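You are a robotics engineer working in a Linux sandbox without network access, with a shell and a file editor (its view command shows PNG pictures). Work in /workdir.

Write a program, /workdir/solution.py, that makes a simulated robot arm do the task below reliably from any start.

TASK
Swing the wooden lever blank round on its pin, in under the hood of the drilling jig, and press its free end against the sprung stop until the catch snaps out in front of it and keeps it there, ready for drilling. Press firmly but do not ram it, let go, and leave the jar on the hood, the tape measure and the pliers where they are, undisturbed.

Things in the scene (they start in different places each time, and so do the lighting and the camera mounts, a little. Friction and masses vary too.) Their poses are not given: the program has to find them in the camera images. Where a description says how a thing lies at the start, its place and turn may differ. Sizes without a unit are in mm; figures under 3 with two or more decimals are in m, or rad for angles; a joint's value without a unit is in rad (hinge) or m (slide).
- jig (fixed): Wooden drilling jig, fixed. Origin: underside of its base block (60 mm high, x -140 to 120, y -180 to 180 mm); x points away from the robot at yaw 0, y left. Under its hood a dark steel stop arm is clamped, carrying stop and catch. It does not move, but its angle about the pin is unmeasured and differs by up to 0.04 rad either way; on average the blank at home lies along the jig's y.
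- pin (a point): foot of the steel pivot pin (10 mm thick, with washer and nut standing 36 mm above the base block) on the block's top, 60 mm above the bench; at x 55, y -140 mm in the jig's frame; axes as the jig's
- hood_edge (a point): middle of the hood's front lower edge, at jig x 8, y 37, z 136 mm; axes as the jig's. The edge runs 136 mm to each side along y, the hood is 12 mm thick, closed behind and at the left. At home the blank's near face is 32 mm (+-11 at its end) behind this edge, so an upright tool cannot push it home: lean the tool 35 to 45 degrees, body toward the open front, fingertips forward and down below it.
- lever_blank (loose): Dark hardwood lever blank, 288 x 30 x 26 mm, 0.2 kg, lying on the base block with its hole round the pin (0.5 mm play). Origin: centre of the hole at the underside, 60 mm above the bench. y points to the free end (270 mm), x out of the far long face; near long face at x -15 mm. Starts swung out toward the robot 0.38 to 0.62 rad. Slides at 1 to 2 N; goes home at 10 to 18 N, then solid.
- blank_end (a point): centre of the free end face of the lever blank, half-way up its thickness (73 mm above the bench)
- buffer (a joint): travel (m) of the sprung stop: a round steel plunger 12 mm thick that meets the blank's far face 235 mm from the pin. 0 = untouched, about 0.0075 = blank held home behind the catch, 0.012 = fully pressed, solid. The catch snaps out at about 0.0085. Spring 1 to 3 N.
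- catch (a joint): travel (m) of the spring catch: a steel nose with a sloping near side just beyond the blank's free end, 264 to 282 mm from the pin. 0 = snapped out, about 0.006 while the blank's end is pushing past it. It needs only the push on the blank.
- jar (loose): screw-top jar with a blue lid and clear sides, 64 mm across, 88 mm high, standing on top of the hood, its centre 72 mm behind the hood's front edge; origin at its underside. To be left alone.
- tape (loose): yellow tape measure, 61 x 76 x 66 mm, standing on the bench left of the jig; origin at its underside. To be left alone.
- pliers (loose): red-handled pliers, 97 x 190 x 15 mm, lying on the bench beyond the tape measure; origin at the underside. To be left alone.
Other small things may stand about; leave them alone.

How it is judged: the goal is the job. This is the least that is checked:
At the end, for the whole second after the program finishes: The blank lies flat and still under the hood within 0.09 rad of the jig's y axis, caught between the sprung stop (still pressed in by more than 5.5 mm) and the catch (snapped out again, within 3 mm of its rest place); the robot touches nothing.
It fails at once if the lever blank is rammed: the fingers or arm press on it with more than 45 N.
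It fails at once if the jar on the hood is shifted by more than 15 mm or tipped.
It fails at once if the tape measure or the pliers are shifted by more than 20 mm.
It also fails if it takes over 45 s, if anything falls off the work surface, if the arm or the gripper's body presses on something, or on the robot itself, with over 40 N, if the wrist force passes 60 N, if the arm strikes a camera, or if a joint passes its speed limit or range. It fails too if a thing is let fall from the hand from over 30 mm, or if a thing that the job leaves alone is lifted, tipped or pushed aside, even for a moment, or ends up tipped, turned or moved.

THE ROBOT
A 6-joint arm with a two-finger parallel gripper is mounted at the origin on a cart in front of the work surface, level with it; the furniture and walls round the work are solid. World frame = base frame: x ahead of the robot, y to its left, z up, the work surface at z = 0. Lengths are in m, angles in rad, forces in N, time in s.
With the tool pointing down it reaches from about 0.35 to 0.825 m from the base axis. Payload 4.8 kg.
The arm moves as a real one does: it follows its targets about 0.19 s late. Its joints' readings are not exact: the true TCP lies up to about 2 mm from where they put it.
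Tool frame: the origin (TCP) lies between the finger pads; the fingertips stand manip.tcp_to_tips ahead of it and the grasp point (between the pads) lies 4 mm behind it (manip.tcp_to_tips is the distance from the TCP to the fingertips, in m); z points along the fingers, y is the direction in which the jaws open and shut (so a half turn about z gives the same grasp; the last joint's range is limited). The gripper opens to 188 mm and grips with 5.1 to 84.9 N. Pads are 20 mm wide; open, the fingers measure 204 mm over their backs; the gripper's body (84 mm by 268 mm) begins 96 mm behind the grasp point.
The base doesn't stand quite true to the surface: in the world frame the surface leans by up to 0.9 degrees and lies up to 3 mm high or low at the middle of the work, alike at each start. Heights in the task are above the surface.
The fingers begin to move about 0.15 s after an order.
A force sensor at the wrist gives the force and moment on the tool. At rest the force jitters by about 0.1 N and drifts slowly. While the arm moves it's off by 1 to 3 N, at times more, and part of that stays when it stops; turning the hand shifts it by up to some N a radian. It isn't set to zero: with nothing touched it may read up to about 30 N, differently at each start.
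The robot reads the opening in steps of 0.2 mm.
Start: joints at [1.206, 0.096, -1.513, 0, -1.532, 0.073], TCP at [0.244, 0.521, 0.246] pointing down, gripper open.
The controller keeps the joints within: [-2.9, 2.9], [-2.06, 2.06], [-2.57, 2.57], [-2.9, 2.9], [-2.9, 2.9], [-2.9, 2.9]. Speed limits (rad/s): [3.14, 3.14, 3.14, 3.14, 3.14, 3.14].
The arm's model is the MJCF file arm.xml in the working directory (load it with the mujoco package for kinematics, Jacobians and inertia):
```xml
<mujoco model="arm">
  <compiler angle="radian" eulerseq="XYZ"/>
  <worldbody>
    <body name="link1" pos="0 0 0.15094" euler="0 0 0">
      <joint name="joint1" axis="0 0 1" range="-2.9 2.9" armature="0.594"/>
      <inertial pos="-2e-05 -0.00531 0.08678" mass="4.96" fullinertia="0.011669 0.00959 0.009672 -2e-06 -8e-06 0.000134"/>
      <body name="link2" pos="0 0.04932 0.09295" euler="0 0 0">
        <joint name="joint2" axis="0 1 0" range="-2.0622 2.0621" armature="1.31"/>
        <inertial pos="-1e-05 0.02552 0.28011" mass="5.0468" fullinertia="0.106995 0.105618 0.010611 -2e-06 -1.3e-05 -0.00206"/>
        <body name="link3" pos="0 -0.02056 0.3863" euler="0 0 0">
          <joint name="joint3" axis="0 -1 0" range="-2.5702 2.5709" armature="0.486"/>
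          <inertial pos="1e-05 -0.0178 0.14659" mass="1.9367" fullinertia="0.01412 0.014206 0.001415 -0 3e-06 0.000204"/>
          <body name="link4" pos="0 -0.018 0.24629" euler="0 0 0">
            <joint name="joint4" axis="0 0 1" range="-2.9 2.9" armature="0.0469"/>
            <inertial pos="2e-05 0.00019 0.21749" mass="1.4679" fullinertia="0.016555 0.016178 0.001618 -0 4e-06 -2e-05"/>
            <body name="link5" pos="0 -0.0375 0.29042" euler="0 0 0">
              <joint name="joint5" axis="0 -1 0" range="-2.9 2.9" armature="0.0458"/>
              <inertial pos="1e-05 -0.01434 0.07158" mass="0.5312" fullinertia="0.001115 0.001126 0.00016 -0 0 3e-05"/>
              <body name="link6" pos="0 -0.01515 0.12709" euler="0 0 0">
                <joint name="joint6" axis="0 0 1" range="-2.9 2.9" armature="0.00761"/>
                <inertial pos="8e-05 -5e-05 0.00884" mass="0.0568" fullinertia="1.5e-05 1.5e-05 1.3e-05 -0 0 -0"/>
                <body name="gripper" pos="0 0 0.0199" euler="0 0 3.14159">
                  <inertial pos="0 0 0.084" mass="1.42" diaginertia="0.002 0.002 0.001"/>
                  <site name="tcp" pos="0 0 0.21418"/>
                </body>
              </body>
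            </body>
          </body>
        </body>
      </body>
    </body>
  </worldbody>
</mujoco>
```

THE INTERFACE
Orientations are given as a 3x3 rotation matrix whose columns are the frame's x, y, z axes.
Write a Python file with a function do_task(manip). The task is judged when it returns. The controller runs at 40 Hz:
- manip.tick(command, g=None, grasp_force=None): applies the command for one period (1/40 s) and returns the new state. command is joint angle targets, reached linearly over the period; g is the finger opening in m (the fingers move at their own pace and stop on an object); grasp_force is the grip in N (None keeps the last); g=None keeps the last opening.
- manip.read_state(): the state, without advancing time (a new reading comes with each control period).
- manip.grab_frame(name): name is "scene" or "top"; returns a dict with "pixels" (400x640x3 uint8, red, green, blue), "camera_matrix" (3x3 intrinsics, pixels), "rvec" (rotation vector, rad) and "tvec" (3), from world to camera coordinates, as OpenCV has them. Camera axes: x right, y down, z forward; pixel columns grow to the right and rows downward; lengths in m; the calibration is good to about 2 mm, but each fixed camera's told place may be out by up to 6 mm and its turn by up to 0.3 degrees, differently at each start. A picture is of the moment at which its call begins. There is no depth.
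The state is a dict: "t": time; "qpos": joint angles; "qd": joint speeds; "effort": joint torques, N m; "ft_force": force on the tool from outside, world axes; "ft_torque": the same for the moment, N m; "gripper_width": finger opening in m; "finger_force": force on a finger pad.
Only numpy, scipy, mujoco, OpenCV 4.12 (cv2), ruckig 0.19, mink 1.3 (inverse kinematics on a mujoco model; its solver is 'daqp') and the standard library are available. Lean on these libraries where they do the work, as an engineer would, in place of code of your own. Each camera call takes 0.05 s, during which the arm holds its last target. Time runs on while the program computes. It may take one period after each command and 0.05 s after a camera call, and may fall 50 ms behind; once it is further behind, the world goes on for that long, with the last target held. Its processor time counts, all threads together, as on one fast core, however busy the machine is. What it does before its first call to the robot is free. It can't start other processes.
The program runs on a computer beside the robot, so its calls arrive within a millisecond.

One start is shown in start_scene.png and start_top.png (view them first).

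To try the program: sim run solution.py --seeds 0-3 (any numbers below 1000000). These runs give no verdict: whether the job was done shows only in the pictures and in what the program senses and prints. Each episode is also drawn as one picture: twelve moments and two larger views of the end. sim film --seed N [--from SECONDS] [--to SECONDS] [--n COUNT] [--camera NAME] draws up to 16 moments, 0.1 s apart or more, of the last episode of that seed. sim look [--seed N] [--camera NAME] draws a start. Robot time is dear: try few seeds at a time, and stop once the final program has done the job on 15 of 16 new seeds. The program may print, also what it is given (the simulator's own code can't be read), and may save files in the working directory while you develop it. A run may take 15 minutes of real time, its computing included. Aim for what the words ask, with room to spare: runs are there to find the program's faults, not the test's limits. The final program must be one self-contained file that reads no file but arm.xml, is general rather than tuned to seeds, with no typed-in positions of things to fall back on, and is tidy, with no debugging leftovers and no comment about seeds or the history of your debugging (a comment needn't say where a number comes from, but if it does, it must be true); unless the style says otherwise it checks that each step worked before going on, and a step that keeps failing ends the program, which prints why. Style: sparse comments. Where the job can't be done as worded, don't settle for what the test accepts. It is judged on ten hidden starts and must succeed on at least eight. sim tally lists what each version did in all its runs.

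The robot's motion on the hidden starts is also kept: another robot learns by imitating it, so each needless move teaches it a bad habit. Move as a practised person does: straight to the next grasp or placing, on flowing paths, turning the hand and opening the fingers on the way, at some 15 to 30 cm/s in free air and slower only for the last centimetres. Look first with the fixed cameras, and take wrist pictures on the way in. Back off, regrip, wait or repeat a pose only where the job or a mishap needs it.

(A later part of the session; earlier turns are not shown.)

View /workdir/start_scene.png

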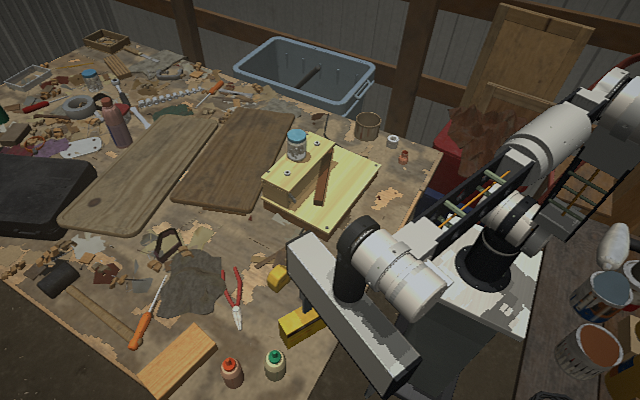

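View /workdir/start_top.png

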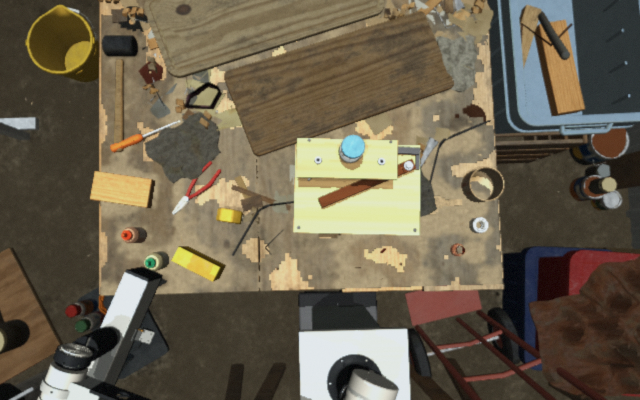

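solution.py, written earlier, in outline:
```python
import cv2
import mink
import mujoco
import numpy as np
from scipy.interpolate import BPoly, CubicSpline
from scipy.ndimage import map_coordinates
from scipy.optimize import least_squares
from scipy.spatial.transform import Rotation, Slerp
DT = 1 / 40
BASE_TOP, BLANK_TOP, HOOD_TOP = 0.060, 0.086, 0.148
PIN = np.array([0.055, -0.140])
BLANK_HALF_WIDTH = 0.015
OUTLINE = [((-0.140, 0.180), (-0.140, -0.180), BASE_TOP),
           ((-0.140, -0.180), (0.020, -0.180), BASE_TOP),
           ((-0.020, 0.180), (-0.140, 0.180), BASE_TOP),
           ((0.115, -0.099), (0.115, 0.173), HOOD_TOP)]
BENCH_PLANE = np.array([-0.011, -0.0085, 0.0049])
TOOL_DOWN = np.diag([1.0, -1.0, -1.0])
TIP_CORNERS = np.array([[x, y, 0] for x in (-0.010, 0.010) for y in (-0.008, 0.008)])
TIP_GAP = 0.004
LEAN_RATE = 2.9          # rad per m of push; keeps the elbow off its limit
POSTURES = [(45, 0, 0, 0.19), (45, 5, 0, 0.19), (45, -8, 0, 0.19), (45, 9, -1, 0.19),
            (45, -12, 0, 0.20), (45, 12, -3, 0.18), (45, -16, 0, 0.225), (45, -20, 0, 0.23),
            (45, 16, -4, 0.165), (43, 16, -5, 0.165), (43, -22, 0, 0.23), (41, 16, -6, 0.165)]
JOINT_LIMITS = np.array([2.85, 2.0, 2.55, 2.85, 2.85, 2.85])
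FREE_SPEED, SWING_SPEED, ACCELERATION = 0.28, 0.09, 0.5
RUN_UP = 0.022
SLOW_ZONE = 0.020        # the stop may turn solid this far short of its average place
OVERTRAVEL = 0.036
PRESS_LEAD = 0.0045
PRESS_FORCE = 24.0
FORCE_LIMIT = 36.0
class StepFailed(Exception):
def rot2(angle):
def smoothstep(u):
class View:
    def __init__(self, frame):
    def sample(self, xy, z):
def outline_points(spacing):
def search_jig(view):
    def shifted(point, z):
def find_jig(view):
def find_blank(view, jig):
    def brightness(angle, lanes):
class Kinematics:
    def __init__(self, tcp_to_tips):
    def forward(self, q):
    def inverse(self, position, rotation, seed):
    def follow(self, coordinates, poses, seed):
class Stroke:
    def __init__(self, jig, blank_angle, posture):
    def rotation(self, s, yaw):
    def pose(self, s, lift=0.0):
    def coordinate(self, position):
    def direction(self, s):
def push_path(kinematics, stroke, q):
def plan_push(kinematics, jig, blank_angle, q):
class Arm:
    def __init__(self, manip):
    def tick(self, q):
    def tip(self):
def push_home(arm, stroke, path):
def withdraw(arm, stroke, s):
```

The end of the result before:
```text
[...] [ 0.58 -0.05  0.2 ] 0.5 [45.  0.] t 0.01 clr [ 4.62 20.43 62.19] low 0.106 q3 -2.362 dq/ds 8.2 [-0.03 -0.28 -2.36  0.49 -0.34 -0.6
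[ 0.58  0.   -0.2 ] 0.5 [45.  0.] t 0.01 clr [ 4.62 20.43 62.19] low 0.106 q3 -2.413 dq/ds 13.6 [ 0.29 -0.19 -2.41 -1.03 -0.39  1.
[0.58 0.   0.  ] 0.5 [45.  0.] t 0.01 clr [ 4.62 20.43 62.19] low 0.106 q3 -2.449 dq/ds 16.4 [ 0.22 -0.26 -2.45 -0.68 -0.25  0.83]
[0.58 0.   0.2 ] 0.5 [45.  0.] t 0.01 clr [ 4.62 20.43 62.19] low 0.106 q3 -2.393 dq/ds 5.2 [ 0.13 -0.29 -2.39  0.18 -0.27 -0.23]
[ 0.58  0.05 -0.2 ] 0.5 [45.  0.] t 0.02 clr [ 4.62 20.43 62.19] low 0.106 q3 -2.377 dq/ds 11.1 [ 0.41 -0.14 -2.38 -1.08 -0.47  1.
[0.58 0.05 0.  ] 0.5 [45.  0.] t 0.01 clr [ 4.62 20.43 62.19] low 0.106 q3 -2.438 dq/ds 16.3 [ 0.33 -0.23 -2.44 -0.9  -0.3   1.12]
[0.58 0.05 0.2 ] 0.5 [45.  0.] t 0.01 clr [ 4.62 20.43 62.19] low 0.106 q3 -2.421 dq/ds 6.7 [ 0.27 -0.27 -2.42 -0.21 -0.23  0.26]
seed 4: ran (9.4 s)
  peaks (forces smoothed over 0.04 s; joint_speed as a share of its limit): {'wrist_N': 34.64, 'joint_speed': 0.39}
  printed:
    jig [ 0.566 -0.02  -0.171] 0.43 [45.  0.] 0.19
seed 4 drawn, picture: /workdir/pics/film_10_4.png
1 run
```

```bash
cd /workdir; cat > dev/show.py <<'E'
import sys,pickle;sys.path[:0]=['.','dev']
from solution import *
K=Kinematics(.008)
def load(f):
    info,log,fr=pickle.load(open(f,'rb'));st=Stroke.__new__(Stroke);st.__dict__=info['st'];Z=Rotation.from_euler('z',st.yaw).as_matrix()
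    rows=[];b=log[0][1]['ft_force'];bt=log[0][1]['ft_torque']
    for q,s in log:
        p=K.forward(s['qpos'])[0];c=K.forward(q)[0]
        rows.append([s['t'],st.coordinate(c)*1e3,st.coordinate(p)*1e3,(p[2]-BENCH_PLANE@[*p[:2],1])*1e3,(np.linalg.norm(p[:2]-st.pin)-np.linalg.norm(st.offset))*1e3,*(Z.T@(s['ft_force']-b)),*(Z.T@(s['ft_torque']-bt)),s['qpos'][2]])
    return info,np.array(rows),fr
if __name__=='__main__':
    np.set_printoptions(precision=2,suppress=True,linewidth=200,threshold=99999)
    info,r,fr=load(sys.argv[1]);print(r[:110:6]);print(r[110::2])
E
python dev/show.py dev/log_566*
```

View /workdir/pics/film_10_4.png

```text
[[   0.07 -101.21 -101.2   240.33  584.58    0.      0.      0.      0.      0.      0.     -1.51]
 [   0.23 -101.34 -101.2   241.02  584.57    0.16    0.08   -0.09   -0.     -0.      0.02   -1.51]
 [   0.38 -101.66 -100.97  243.06  580.26   -0.93    1.08    0.53    0.03    0.05   -0.01   -1.52]
 [   0.53 -102.21 -101.64  241.41  560.51    0.62    1.1    -0.28    0.08    0.04    0.01   -1.56]
 [   0.68 -103.   -102.29  240.72  530.89    0.27    0.95    0.9     0.01    0.02    0.03   -1.62]
 [   0.82 -103.92 -102.93  240.17  492.48    1.15   -0.05    1.4    -0.04    0.      0.03   -1.69]
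 [   0.97 -104.97 -104.6   238.54  449.5    -0.08   -2.09   -0.24   -0.22    0.11    0.01   -1.77]
 [   1.12 -106.16 -105.61  236.03  408.14    0.66    1.08   -0.05   -0.06    0.09    0.01   -1.85]
 [   1.27 -107.52 -106.84  232.4   366.66    0.14    0.55    0.15   -0.07    0.15    0.02   -1.93]
 [   1.43 -109.09 -108.25  227.59  325.31    1.37    0.1    -0.28   -0.11    0.2     0.03   -2.  ]
 [   1.57 -110.9  -109.85  221.43  284.19    0.33   -0.16    0.32   -0.11    0.25    0.02   -2.07]
 [   1.73 -113.01 -111.67  213.7   243.35    0.6    -0.44   -0.64   -0.11    0.31    0.02   -2.14]
 [   1.88 -115.43 -113.74  204.12  202.93    0.64    0.91   -0.57   -0.1     0.41    0.02   -2.2 ]
 [   2.02 -118.15 -116.09  192.33  163.1    -0.5     0.71    0.43   -0.08    0.46    0.02   -2.25]
 [   2.17 -120.89 -118.7   177.72  124.21   -0.12    0.5     0.92   -0.08    0.49    0.05   -2.3 ]
 [   2.33 -122.9  -121.42  161.34   88.19   -0.73    0.58    0.34   -0.1     0.57    0.02   -2.34]
 [   2.48 -123.47 -123.51  143.63   57.62    0.3     0.47    0.29   -0.02    0.55    0.01   -2.37]
 [   2.62 -121.92 -125.77  124.49   32.01    0.24    0.17    0.01   -0.03    0.56    0.02   -2.39]
 [   2.77 -118.02 -124.96  106.3    15.91   -0.29    0.53   -0.04   -0.01    0.61    0.03   -2.4 ]]
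[[   2.83 -116.26 -124.18  100.8    11.93    0.22    0.6     0.2    -0.04    0.58    0.02   -2.41]
 [   2.88 -114.07 -123.12   95.68    8.64   -0.02    0.6    -0.69   -0.02    0.58    0.01   -2.41]
 [   2.92 -111.24 -121.8    91.02    5.93    0.2     1.35    0.45   -0.01    0.6     0.01   -2.41]
 [   2.98 -107.56 -119.88   86.83    3.62    0.02    1.22   -0.21   -0.02    0.61    0.     -2.41]
 [   3.02 -103.19 -117.38   82.4     1.94    0.24    0.62    0.73   -0.01    0.53    0.02   -2.41]
 [   3.08  -98.69 -115.81   76.68    1.33    0.38    1.19   -0.77    0.01    0.6     0.05   -2.41]
 [   3.12  -94.19 -114.05   72.17    0.36   -0.79    1.24   -1.44   -0.02    0.72   -0.01   -2.41]
 [   3.17  -89.69 -109.94   70.8    -1.24    0.35    0.44   -0.2    -0.03    0.62   -0.01   -2.41]
 [   3.23  -85.19 -104.73   70.62   -2.11    1.18    1.22   -0.21    0.      0.57    0.03   -2.4 ]
 [   3.27  -80.69  -99.77   70.67   -2.55    0.19    0.89   -0.59   -0.01    0.71    0.02   -2.41]
 [   3.33  -76.19  -94.04   71.96   -3.1     0.81    0.46    0.14    0.      0.64    0.03   -2.4 ]
 [   3.38  -71.69  -87.95   73.68   -3.56    1.22    1.77    0.78    0.04    0.57    0.05   -2.41]
 [   3.42  -67.19  -82.83   74.27   -3.73    1.72    0.65   -0.14    0.01    0.63    0.04   -2.41]
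 [   3.48  -62.69  -78.55   74.09   -3.82   -1.69    0.06    0.19   -0.12    0.9    -0.04   -2.41]
 [   3.52  -58.19  -74.12   73.93   -3.94   -1.03    0.45    0.14   -0.06    0.81   -0.02   -2.41]
 [   3.58  -53.69  -69.47   73.97   -3.99   -0.06    0.72    0.32   -0.05    0.81   -0.01   -2.42]
 [   3.62  -49.19  -64.91   73.91   -4.06   -0.68    1.25   -0.36   -0.04    0.86    0.01   -2.42]
 [   3.67  -44.88  -60.35   73.87   -4.15   -0.96    0.56   -1.04   -0.05    0.9    -0.01   -2.42]
 [   3.73  -40.89  -55.78   73.84   -4.22    0.15    0.54    0.38   -0.02    0.9     0.01   -2.43]
 [   3.77  -37.22  -51.29   73.82   -4.3    -0.39    0.88   -0.25   -0.04    0.9     0.     -2.43]
 [   3.83  -33.87  -46.96   73.81   -4.36   -0.13    0.61   -0.41   -0.06    0.94   -0.     -2.43]
 [   3.88  -30.84  -42.82   73.83   -4.38   -0.57    1.06   -1.23   -0.05    0.94   -0.03   -2.43]
 [   3.92  -28.14  -38.96   73.85   -4.39   -0.37    0.48   -0.78   -0.06    0.92   -0.04   -2.44]
 [   3.98  -25.75  -35.39   73.86   -4.38   -0.3     0.01   -0.61   -0.07    0.96   -0.04   -2.44]
 [   4.03  -23.69  -32.13   73.87   -4.33   -0.42    0.23   -1.02   -0.08    0.94   -0.06   -2.44]
 [   4.08  -21.95  -29.56   73.62   -4.46   -2.21   -1.01   -0.04   -0.3     1.09   -0.22   -2.44]
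 [   4.12  -20.6   -27.17   73.5    -4.4    -1.47   -1.51    0.49   -0.44    1.04   -0.37   -2.44]
 [   4.17  -20.15  -25.04   73.42   -4.25   -2.35   -3.26    1.01   -0.58    1.04   -0.51   -2.44]
 [   4.22  -19.84  -23.29   73.27   -3.92   -1.59   -2.29    0.74   -0.56    1.09   -0.49   -2.45]
 [   4.28  -18.84  -21.7    73.15   -2.96   -0.98   -0.56   -1.22   -0.25    1.08   -0.2    -2.45]
 [   4.33  -17.84  -20.26   73.26   -2.14   -0.26   -0.85   -0.13   -0.26    1.     -0.21   -2.45]
 [   4.38  -16.84  -19.39   72.99   -1.74   -1.39   -0.62    0.38   -0.27    1.01   -0.25   -2.45]
 [   4.42  -15.84  -18.51   72.74   -1.36   -0.97   -0.76    0.75   -0.28    0.97   -0.25   -2.45]
 [   4.47  -14.84  -17.64   72.45   -0.91   -1.42   -0.73    0.6    -0.28    0.97   -0.23   -2.45]
 [   4.53  -13.84  -16.79   72.17   -0.47   -1.06   -0.54    0.48   -0.27    0.97   -0.23   -2.45]
 [   4.58  -12.84  -15.93   71.9    -0.05   -1.39   -0.44    0.69   -0.28    0.97   -0.23   -2.45]
 [   4.62  -11.84  -15.02   71.67    0.5    -0.9    -0.41   -0.27   -0.21    0.98   -0.18   -2.45]
 [   4.67  -10.84  -14.08   71.52    0.78   -0.86   -0.15    0.16   -0.21    0.97   -0.17   -2.45]
 [   4.72   -9.84  -13.12   71.46    0.82   -0.88   -0.34    0.38   -0.21    0.95   -0.18   -2.45]
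 [   4.78   -8.84  -12.13   71.41    0.79   -0.78   -0.6     0.53   -0.22    0.95   -0.19   -2.46]
 [   4.83   -7.84  -11.14   71.38    0.75   -0.84   -0.29    0.92   -0.2     0.96   -0.18   -2.46]
 [   4.88   -6.84  -10.14   71.36    0.7    -0.75    0.25    0.8    -0.15    0.95   -0.12   -2.46]
 [   4.92   -5.84   -9.14   71.33    0.65   -1.09    0.31    0.77   -0.14    0.95   -0.11   -2.46]
 [   4.97   -4.84   -8.13   71.32    0.61   -1.4     0.13    0.34   -0.09    0.98   -0.09   -2.46]
 [   5.03   -3.84   -7.14   71.3     0.56   -1.38    0.83    0.29   -0.07    0.99   -0.05   -2.46]
 [   5.08   -2.84   -6.14   71.28    0.52   -1.55    0.92    0.35   -0.05    1.02   -0.03   -2.46]
 [   5.12   -1.84   -5.15   71.26    0.48   -1.5     0.97    0.04   -0.03    1.02   -0.     -2.46]
 [   5.17   -0.84   -4.16   71.25    0.45   -1.37    1.13    0.55   -0.01    1.02    0.01   -2.46]
 [   5.22    0.16   -3.17   71.23    0.42   -0.9     0.99    0.4     0.02    1.02    0.03   -2.46]
 [   5.28    1.16   -2.18   71.2     0.39   -1.38    0.74    0.84    0.03    1.02    0.05   -2.46]
 [   5.33    2.17   -1.21   71.18    0.38   -1.51    1.08    0.44    0.03    1.03    0.06   -2.46]
 [   5.38    3.17   -0.25   71.15    0.38   -1.92    1.36    0.51    0.02    1.04    0.06   -2.46]
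 [   5.42    4.17    0.64   71.07    0.38   -3.31    0.91    1.34   -0.02    1.13    0.     -2.46]
 [   5.47    5.13    1.57   71.04    0.4    -2.73    0.45    1.12   -0.04    1.15   -0.03   -2.46]
 [   5.53    6.08    2.55   71.02    0.38   -3.5     0.37    1.32   -0.05    1.18   -0.02   -2.46]
 [   5.58    7.04    3.47   70.96    0.39   -3.81    0.46    1.96   -0.05    1.15   -0.05   -2.46]
 [   5.62    7.95    4.32   70.86    0.4    -4.76    0.51    3.61   -0.06    1.     -0.08   -2.46]
 [   5.67    8.8     5.07   70.66    0.42   -5.66   -0.02    6.25   -0.12    0.77   -0.09   -2.46]
 [   5.72    9.52    5.53   70.11    0.48   -5.46    0.22    6.79   -0.1     0.72   -0.08   -2.46]
 [   5.78    9.91    5.55   69.      0.6    -5.97   -0.1     5.86   -0.13    0.82   -0.09   -2.46]
 [   5.83   10.06    5.67   68.14    0.72   -6.     -0.18    5.64   -0.15    0.86   -0.14   -2.46]
 [   5.88   10.27    6.19   67.98    0.76   -5.85   -0.1     5.85   -0.14    0.81   -0.12   -2.46]
 [   5.92   10.71    6.67   67.98    0.78   -6.19   -0.17    6.     -0.11    0.83   -0.13   -2.46]
 [   5.97   11.14    7.05   67.96    0.82   -5.09    0.06    5.41   -0.11    0.81   -0.12   -2.46]
 [   6.03   11.54    7.42   67.95    0.85   -5.53    0.15    5.47   -0.11    0.8    -0.11   -2.46]
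 [   6.08   11.92    7.8    67.95    0.88   -5.46    0.02    5.46   -0.12    0.82   -0.13   -2.46]
 [   6.12   12.3     8.19   67.95    0.91   -5.77   -0.09    5.39   -0.13    0.82   -0.13   -2.46]
 [   6.17   12.69    8.56   67.95    0.94   -5.86    0.12    5.54   -0.13    0.84   -0.13   -2.46]
 [   6.22   13.06    8.93   67.95    0.97   -5.81    0.25    6.29   -0.15    0.83   -0.14   -2.45]
 [   6.28   13.43    9.3    67.95    1.     -6.23   -0.17    6.31   -0.16    0.85   -0.14   -2.45]
 [   6.33   13.8     9.67   67.94    1.04   -6.4    -0.42    6.22   -0.16    0.85   -0.16   -2.45]
 [   6.38   14.17   10.03   67.94    1.07   -6.69   -0.52    6.43   -0.19    0.87   -0.16   -2.45]
 [   6.42   14.53   10.38   67.94    1.1    -6.89   -0.46    6.31   -0.17    0.86   -0.14   -2.45]
 [   6.47   14.88   10.69   67.92    1.12   -9.07   -0.75    7.6    -0.21    0.97   -0.21   -2.45]
 [   6.53   15.16   10.89   67.86    1.16  -11.85   -1.37    9.94   -0.35    1.11   -0.35   -2.45]
 [   6.58   15.39   11.09   67.83    1.18  -15.01   -1.74   12.04   -0.44    1.24   -0.48   -2.45]
 [   6.62   15.59   11.26   67.8     1.2   -17.99   -2.61   14.41   -0.58    1.36   -0.59   -2.45]
 [   6.67   15.76   11.41   67.77    1.22  -20.44   -3.35   16.     -0.67    1.45   -0.7    -2.45]
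 [   6.72   15.91   11.54   67.75    1.23  -22.59   -3.68   17.36   -0.74    1.6    -0.77   -2.45]
 [   6.78   16.06   11.65   67.74    1.24  -24.86   -4.01   18.67   -0.79    1.69   -0.87   -2.45]
 [   6.83   15.43   11.75   67.72    1.25  -26.44   -4.41   20.09   -0.86    1.76   -0.92   -2.45]
 [   6.88   13.64   11.81   67.71    1.24  -27.06   -4.53   20.16   -0.9     1.83   -0.95   -2.45]
 [   6.92   10.84   11.84   67.74    1.24  -27.2    -4.6    19.04   -0.89    2.05   -0.95   -2.45]
 [   6.97    7.21   11.88   67.8     1.24  -24.97   -4.25   16.28   -0.8     2.23   -0.87   -2.45]
 [   7.03    2.83   11.33   68.      1.23  -10.63   -1.22    6.91   -0.36    1.47   -0.38   -2.45]
 [   7.08   -2.29   10.     68.28    1.21   -1.7     0.24    0.59   -0.06    1.2    -0.06   -2.45]
 [   7.12   -7.9     7.26   68.37    0.92   -0.97    0.78   -0.98    0.04    1.18    0.07   -2.46]
 [   7.17  -13.86    3.73   68.95    0.45    0.37    0.77   -0.58   -0.01    0.94    0.02   -2.46]
 [   7.22  -20.09   -0.52   69.86   -0.16    0.82    1.03    0.39    0.02    0.81    0.04   -2.46]
 [   7.28  -26.44   -6.6    69.38   -1.23    0.63    1.22    0.18    0.02    0.86    0.02   -2.46]
 [   7.33  -32.79  -13.55   68.72   -2.46    0.51    1.13   -0.99   -0.01    0.98    0.     -2.46]
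 [   7.38  -39.02  -19.73   69.87   -3.06   -0.24    0.45   -1.17    0.01    0.91    0.02   -2.45]
 [   7.42  -44.99  -25.6    72.04   -3.31    0.24    1.29   -0.39    0.01    0.85    0.02   -2.45]
 [   7.47  -50.58  -31.66   74.38   -3.47    0.11    1.23    0.09    0.01    0.83    0.02   -2.44]
 [   7.53  -55.66  -37.77   76.87   -3.5     0.57    0.7    -0.07    0.03    0.81    0.02   -2.44]
 [   7.58  -60.1   -43.7    79.53   -3.29    0.      0.43    0.01   -0.      0.82    0.01   -2.43]
 [   7.62  -63.78  -49.17   82.29   -2.36    0.32    0.93   -0.05   -0.      0.78    0.03   -2.42]
 [   7.67  -66.56  -54.06   85.1    -1.18    0.25    1.51    0.2     0.01    0.78    0.04   -2.42]
 [   7.72  -68.32  -58.4    87.78   -0.3     0.17    1.2     0.04    0.03    0.75    0.03   -2.41]
 [   7.78  -68.94  -62.12   90.16    0.24    0.08   -0.03   -0.09   -0.01    0.75    0.01   -2.4 ]
 [   7.83  -68.94  -65.04   92.12    0.69    0.4     0.46    0.13   -0.01    0.72    0.03   -2.4 ]
 [   7.88  -68.94  -67.15   93.54    1.05    0.52    1.03   -0.12   -0.      0.72    0.02   -2.4 ]
 [   7.92  -68.94  -68.46   94.85    1.21   -0.19    1.23   -0.2    -0.01    0.75    0.02   -2.39]
 [   7.97  -68.94  -69.01   96.17    1.21   -0.13    1.08   -0.59   -0.      0.72    0.03   -2.39]]
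```

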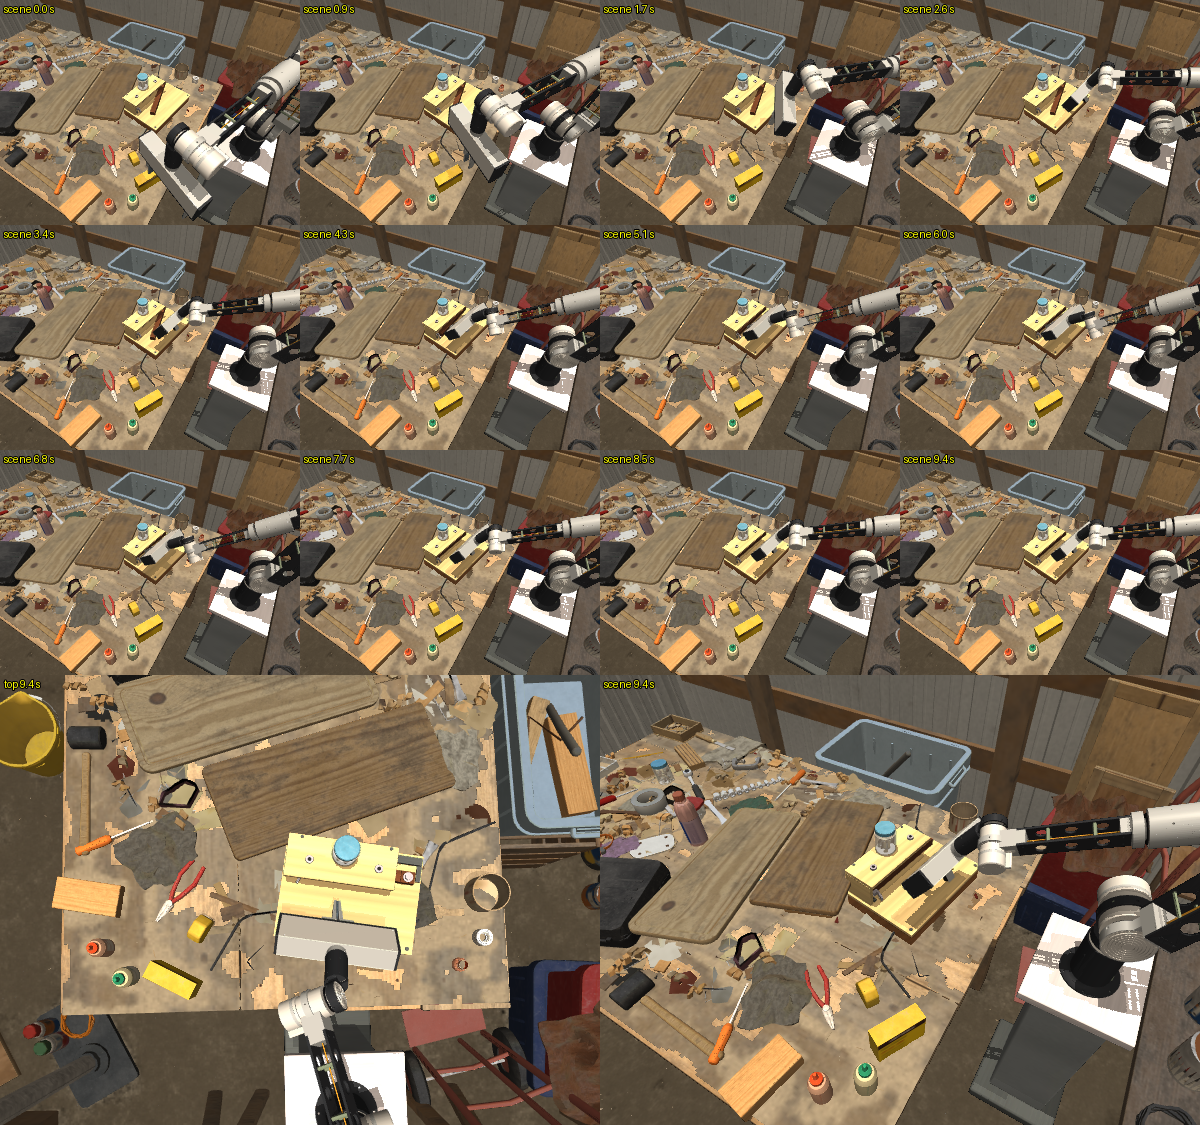

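```bash
cd /workdir; cat > dev/j.py <<'E'
import sys,pickle;sys.path[:0]=['.','dev']
from show import *
np.set_printoptions(precision=2,suppress=True,linewidth=220,threshold=99999)
info,log,fr=pickle.load(open(sys.argv[1],'rb'));_,r,_=load(sys.argv[1])
for i in list(range(150,205,6))+list(range(205,290,2)):
    q,s=log[i];ql=(log[i-7][0]+log[i-6][0])/2
    print('%.2f'%s['t'],'q',(s['qpos']-log[230][1]['qpos'])*1e3,'err',(s['qpos']-ql)*1e3,'tau',s['effort'],r[i,[3,5,7]])
print(log[230][0])
E
python dev/j.py dev/log_566*
```

```text
3.83 q [  25.34 -119.6    31.7   510.7  -207.41 -476.76] err [-7.13 -4.28  4.31  8.6  -9.68 -6.5 ] tau [ 4.26  1.8  14.56 -2.68  2.69  0.08] [73.81 -0.13 -0.41]
3.98 q [  27.66  -99.18   24.78  433.22 -163.6  -399.78] err [-6.49 -4.57  4.26 10.26 -9.7  -7.23] tau [ 4.37  1.16 14.36 -2.59  2.67  0.19] [73.86 -0.3  -0.61]
4.12 q [  27.49  -82.59   19.35  365.87 -132.28 -334.4 ] err [ -5.18  -4.48   3.86  10.33 -10.91  -6.67] tau [ 0.98  1.   14.75 -2.51  3.42  0.1 ] [73.5  -1.47  0.49]
4.28 q [  27.63  -71.36   15.69  319.51 -110.47 -290.77] err [ -2.72  -4.41   3.43  12.35 -10.08  -8.96] tau [ 0.05 -0.19 14.84 -2.57  2.95  0.15] [73.15 -0.98 -1.22]
4.42 q [  27.55  -64.67   13.08  291.66  -95.93 -265.84] err [-1.75 -1.53  1.9   1.65 -2.54 -0.19] tau [-0.35  0.99 14.16 -2.42  2.86  0.1 ] [72.74 -0.97  0.75]
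4.58 q [  27.56  -57.8    10.39  262.76  -83.59 -239.35] err [ 0.29 -1.05  1.    2.21 -1.73 -1.38] tau [-3.26  0.85 14.15 -2.36  2.84  0.21] [71.9  -1.39  0.69]
4.72 q [  26.41  -50.96    8.14  231.94  -71.41 -210.89] err [ 1.55 -0.68  0.54  2.36 -1.02 -1.87] tau [-3.76  0.65 13.96 -2.47  2.59  0.14] [71.46 -0.88  0.38]
4.88 q [  23.28  -44.28    6.27  199.58  -59.71 -180.99] err [ 1.24 -0.59  0.41  2.4  -0.69 -2.11] tau [-3.8   0.59 13.78 -2.37  2.5   0.18] [71.36 -0.75  0.8 ]
5.03 q [  19.66  -37.56    4.45  165.61  -48.07 -149.59] err [ 0.87 -0.55  0.3   2.42 -0.31 -2.2 ] tau [-4.19  0.49 13.76 -2.4   2.23  0.13] [71.3  -1.38  0.29]
5.17 q [  15.71  -30.81    2.54  129.31  -36.64 -116.13] err [ 0.66 -0.53  0.22  2.54 -0.16 -2.36] tau [-4.38  0.37 13.71 -2.43  1.97  0.27] [71.25 -1.37  0.55]
5.20 q [  15.01  -29.67    2.22  123.04  -34.75 -110.36] err [ 0.63 -0.52  0.22  2.61 -0.16 -2.43] tau [-4.46  0.29 13.65 -2.34  1.94  0.14] [71.23 -1.23  0.47]
5.25 q [ 13.6  -27.4    1.59 110.36 -31.01 -98.7 ] err [ 0.61 -0.51  0.23  2.78 -0.18 -2.59] tau [-4.51  0.21 13.72 -2.4   1.95  0.14] [71.22 -1.27  0.37]
5.30 q [ 12.17 -25.12   0.99  97.57 -27.35 -86.96] err [ 0.62 -0.5   0.24  2.94 -0.25 -2.76] tau [-4.51  0.09 13.7  -2.44  1.83  0.24] [71.2  -1.34  0.56]
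5.35 q [ 10.78 -22.82   0.44  84.75 -23.83 -75.21] err [ 0.71 -0.49  0.25  3.1  -0.4  -2.91] tau [-4.48  0.14 13.7  -2.29  1.77  0.18] [71.17 -1.6   0.21]
5.40 q [  9.35 -20.49  -0.02  72.11 -20.45 -63.61] err [ 0.8  -0.49  0.26  3.32 -0.59 -3.08] tau [-4.58  0.18 13.66 -2.29  1.88  0.17] [71.13 -2.58  0.8 ]
5.45 q [  8.2  -18.18  -0.46  59.7  -17.54 -52.21] err [ 1.2  -0.55  0.18  3.57 -1.14 -3.23] tau [-4.54  0.45 13.91 -2.37  1.99  0.12] [71.05 -3.3   1.  ]
5.50 q [  6.67 -15.78  -0.65  47.76 -14.33 -41.37] err [ 1.25 -0.57  0.18  3.87 -1.25 -3.51] tau [-4.42  0.3  13.86 -2.3   1.98  0.19] [71.03 -3.19  1.63]
5.55 q [  5.14 -13.34  -0.65  36.66 -11.26 -31.33] err [ 1.3  -0.6   0.17  4.25 -1.3  -3.87] tau [-4.41  0.21 14.31 -2.34  1.96  0.15] [71.   -3.81  1.78]
5.60 q [  3.72 -10.93  -0.56  26.54  -8.46 -22.38] err [ 1.4  -0.74 -0.04  4.46 -1.34 -4.21] tau [-4.53  0.63 15.54 -2.26  1.91  0.14] [70.92 -4.36  2.8 ]
5.65 q [  2.36  -8.58  -0.37  17.61  -5.85 -14.76] err [ 1.44 -0.89 -0.46  4.06 -1.18 -4.17] tau [-4.48  1.54 17.36 -2.06  1.82  0.08] [70.78 -4.98  4.34]
5.70 q [ 1.17 -6.26 -0.16 10.22 -3.54 -8.71] err [ 1.59 -1.21 -1.24  3.65 -1.01 -4.23] tau [-4.45  2.49 19.64 -1.91  1.75  0.18] [70.48 -4.85  6.33]
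5.75 q [ 0.43 -3.72 -0.26  4.88 -1.65 -4.18] err [ 2.07 -1.39 -2.76  3.3  -0.87 -3.92] tau [-4.53  2.01 22.38 -2.03  1.84  0.06] [69.58 -5.72  5.89]
5.80 q [ 0.13 -1.18 -0.29  1.3  -0.4  -1.1 ] err [ 2.81 -1.49 -4.49  2.67 -0.95 -3.15] tau [-4.48  1.66 23.91 -2.01  1.85  0.15] [68.49 -5.84  5.55]
5.85 q [-0.28  1.05  0.49 -1.1   0.46  0.84] err [ 3.28 -1.73 -5.53  1.75 -1.05 -2.16] tau [-4.43  1.34 23.57 -1.98  1.99  0.09] [68.   -6.24  5.96]
5.90 q [-0.93  2.72  1.58 -2.67  1.36  1.98] err [ 3.3  -2.07 -6.03  0.74 -0.82 -1.2 ] tau [-4.49  1.5  23.17 -1.96  1.83  0.14] [67.98 -5.98  6.21]
5.95 q [-1.34  3.95  2.45 -3.58  1.9   2.6 ] err [ 3.19 -1.79 -5.94 -0.07 -0.57 -0.51] tau [-4.53  1.89 23.25 -2.    1.89  0.25] [67.97 -6.09  5.73]
6.00 q [-1.76  5.14  3.32 -4.12  2.47  2.88] err [ 2.93 -1.07 -5.45 -0.58 -0.12 -0.16] tau [-4.53  1.66 23.38 -2.01  1.81  0.21] [67.96 -5.35  5.31]
6.05 q [-2.08  6.33  4.27 -4.38  2.83  2.93] err [ 2.87 -0.71 -5.21 -0.84  0.    0.03] tau [-4.46  1.58 23.35 -1.92  1.85  0.11] [67.95 -5.35  5.4 ]
6.10 q [-2.39  7.54  5.27 -4.46  3.14  2.93] err [ 2.99 -0.89 -5.4  -1.02 -0.06  0.37] tau [-4.4   1.49 23.34 -1.98  1.84  0.04] [67.95 -5.76  5.46]
6.15 q [-2.7   8.74  6.3  -4.47  3.42  2.93] err [ 3.08 -0.99 -5.49 -1.17 -0.11  0.74] tau [-4.5   1.62 23.29 -1.92  1.83  0.03] [67.95 -5.69  5.35]
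6.20 q [-2.98  9.93  7.29 -4.46  3.69  2.94] err [ 3.18 -1.01 -5.55 -1.32 -0.14  1.13] tau [-4.47  1.6  23.36 -1.91  1.85 -0.02] [67.94 -5.76  5.91]
6.25 q [-3.27 11.11  8.3  -4.46  3.95  2.94] err [ 3.26 -1.   -5.55 -1.48 -0.17  1.48] tau [-4.47  1.62 23.46 -1.95  1.88  0.05] [67.95 -6.13  6.17]
6.30 q [-3.55 12.28  9.29 -4.46  4.22  2.94] err [ 3.34 -1.   -5.57 -1.58 -0.21  1.81] tau [-4.45  1.54 23.36 -1.91  1.9  -0.14] [67.95 -6.34  6.34]
6.35 q [-3.83 13.43 10.26 -4.45  4.48  2.94] err [ 3.44 -1.02 -5.59 -1.64 -0.26  2.07] tau [-4.6   1.57 23.34 -1.85  1.88 -0.17] [67.95 -6.68  6.37]
6.40 q [-4.11 14.57 11.22 -4.46  4.75  2.81] err [ 3.52 -1.02 -5.59 -1.61 -0.32  2.13] tau [-4.51  1.55 23.36 -1.89  1.96 -0.13] [67.94 -6.51  6.78]
6.45 q [-4.39 15.68 12.16 -4.45  5.05  2.63] err [ 3.62 -1.04 -5.59 -1.51 -0.35  2.07] tau [-4.47  1.67 23.41 -1.9   1.92 -0.21] [67.94 -6.68  6.42]
6.50 q [-4.39 16.64 12.95 -4.42  4.85  2.64] err [ 4.   -1.18 -5.71 -1.31 -0.9   2.14] tau [-4.59  2.34 23.68 -2.09  2.15 -0.11] [ 67.89 -10.27   8.7 ]
6.55 q [-4.36 17.51 13.68 -4.38  4.66  2.67] err [ 4.4  -1.41 -5.87 -1.05 -1.45  2.17] tau [-4.51  2.89 23.92 -2.06  2.3  -0.15] [ 67.85 -13.43  11.03]
6.60 q [-4.34 18.28 14.33 -4.35  4.45  2.7 ] err [ 4.81 -1.71 -6.07 -0.76 -2.01  2.16] tau [-4.57  3.46 24.17 -2.24  2.41 -0.23] [ 67.82 -16.54  13.43]
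6.65 q [-4.31 18.95 14.9  -4.32  4.26  2.73] err [ 5.2  -2.06 -6.32 -0.43 -2.56  2.11] tau [-4.47  4.18 24.36 -2.27  2.62 -0.23] [ 67.79 -19.23  15.31]
6.70 q [-4.28 19.52 15.38 -4.3   4.09  2.75] err [ 5.51 -2.27 -6.46 -0.16 -3.    2.04] tau [-4.48  4.67 24.51 -2.51  2.63 -0.2 ] [ 67.76 -21.51  16.65]
6.75 q [-4.25 20.02 15.75 -4.63  3.93  2.79] err [ 5.77 -2.41 -6.6  -0.26 -3.39  2.  ] tau [-4.47  5.05 24.86 -2.27  2.75 -0.1 ] [ 67.74 -23.71  18.02]
6.80 q [-4.22 20.45 16.08 -4.9   3.81  2.79] err [ 6.01 -2.56 -6.72 -0.33 -3.72  1.92] tau [-4.46  5.51 24.92 -2.29  2.93 -0.16] [ 67.73 -25.65  19.51]
6.85 q [-4.2  20.8  16.34 -5.13  3.7   2.81] err [ 6.21 -2.7  -6.84 -0.37 -4.    1.86] tau [-4.48  5.6  25.03 -2.3   2.9  -0.09] [ 67.71 -27.23  20.44]
6.90 q [-4.18 20.87 16.25 -6.38  3.66  3.36] err [ 6.39 -3.07 -7.29 -1.46 -4.2   2.34] tau [-4.37  1.25 22.42 -2.48  3.09  0.09] [ 67.72 -27.13  19.87]
6.95 q [-4.13 20.99 16.   -9.21  3.63  6.75] err [ 6.54 -2.99 -7.36 -3.1  -4.48  4.62] tau [ -2.2  -13.43  15.53  -2.6    3.04   0.07] [ 67.77 -27.84  18.65]
7.00 q [ -4.31  19.96  14.74 -12.44   4.31  10.16] err [ 5.88 -0.9  -4.86  0.33 -4.24  1.22] tau [  2.44 -18.52  14.    -2.33   2.6    0.04] [ 67.89 -15.28  10.33]
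7.05 q [ -4.11  15.92  11.44 -12.7    5.02   9.85] err [ 4.48  1.69 -1.37  7.21 -3.1  -7.03] tau [  4.62 -21.43  13.82  -0.05   1.18  -0.13] [68.13 -3.55  2.17]
7.10 q [-3.07  9.15  7.71 -0.62  3.9  -2.36] err [  2.22   4.24   1.88  14.95  -0.78 -16.8 ] tau [  4.68 -22.76  14.23  -0.26  -0.13  -0.13] [68.33 -1.74 -0.01]
7.15 q [  1.4   -0.17   5.18  28.89  -4.36 -29.75] err [  1.25   6.14   3.8   18.05  -0.51 -21.22] tau [  4.2  -22.62  14.62  -0.15  -0.21  -0.17] [68.53  0.18 -1.26]
7.20 q [  7.01 -11.55   5.1   72.96 -18.02 -70.89] err [ -0.46   7.28   4.22  10.7    0.47 -15.78] tau [  4.58 -21.23  15.81  -0.13  -0.1   -0.11] [69.49  0.68 -0.37]
7.25 q [  13.26  -24.65    5.21  127.13  -35.55 -121.6 ] err [-2.22  7.82  1.51 -3.32  3.01 -3.72] tau [  4.08 -19.75  21.81  -0.14  -0.19  -0.14] [69.8   0.9   0.06]
7.30 q [  19.17  -38.65    5.11  187.41  -57.51 -178.15] err [ -3.48   8.56  -2.94 -14.28   4.85   6.02] tau [  4.22 -20.42  26.46  -0.26   0.22  -0.16] [68.88  0.8  -0.62]
[ 0.23 -0.23 -2.45 -1.03 -0.33  1.3 ]
```

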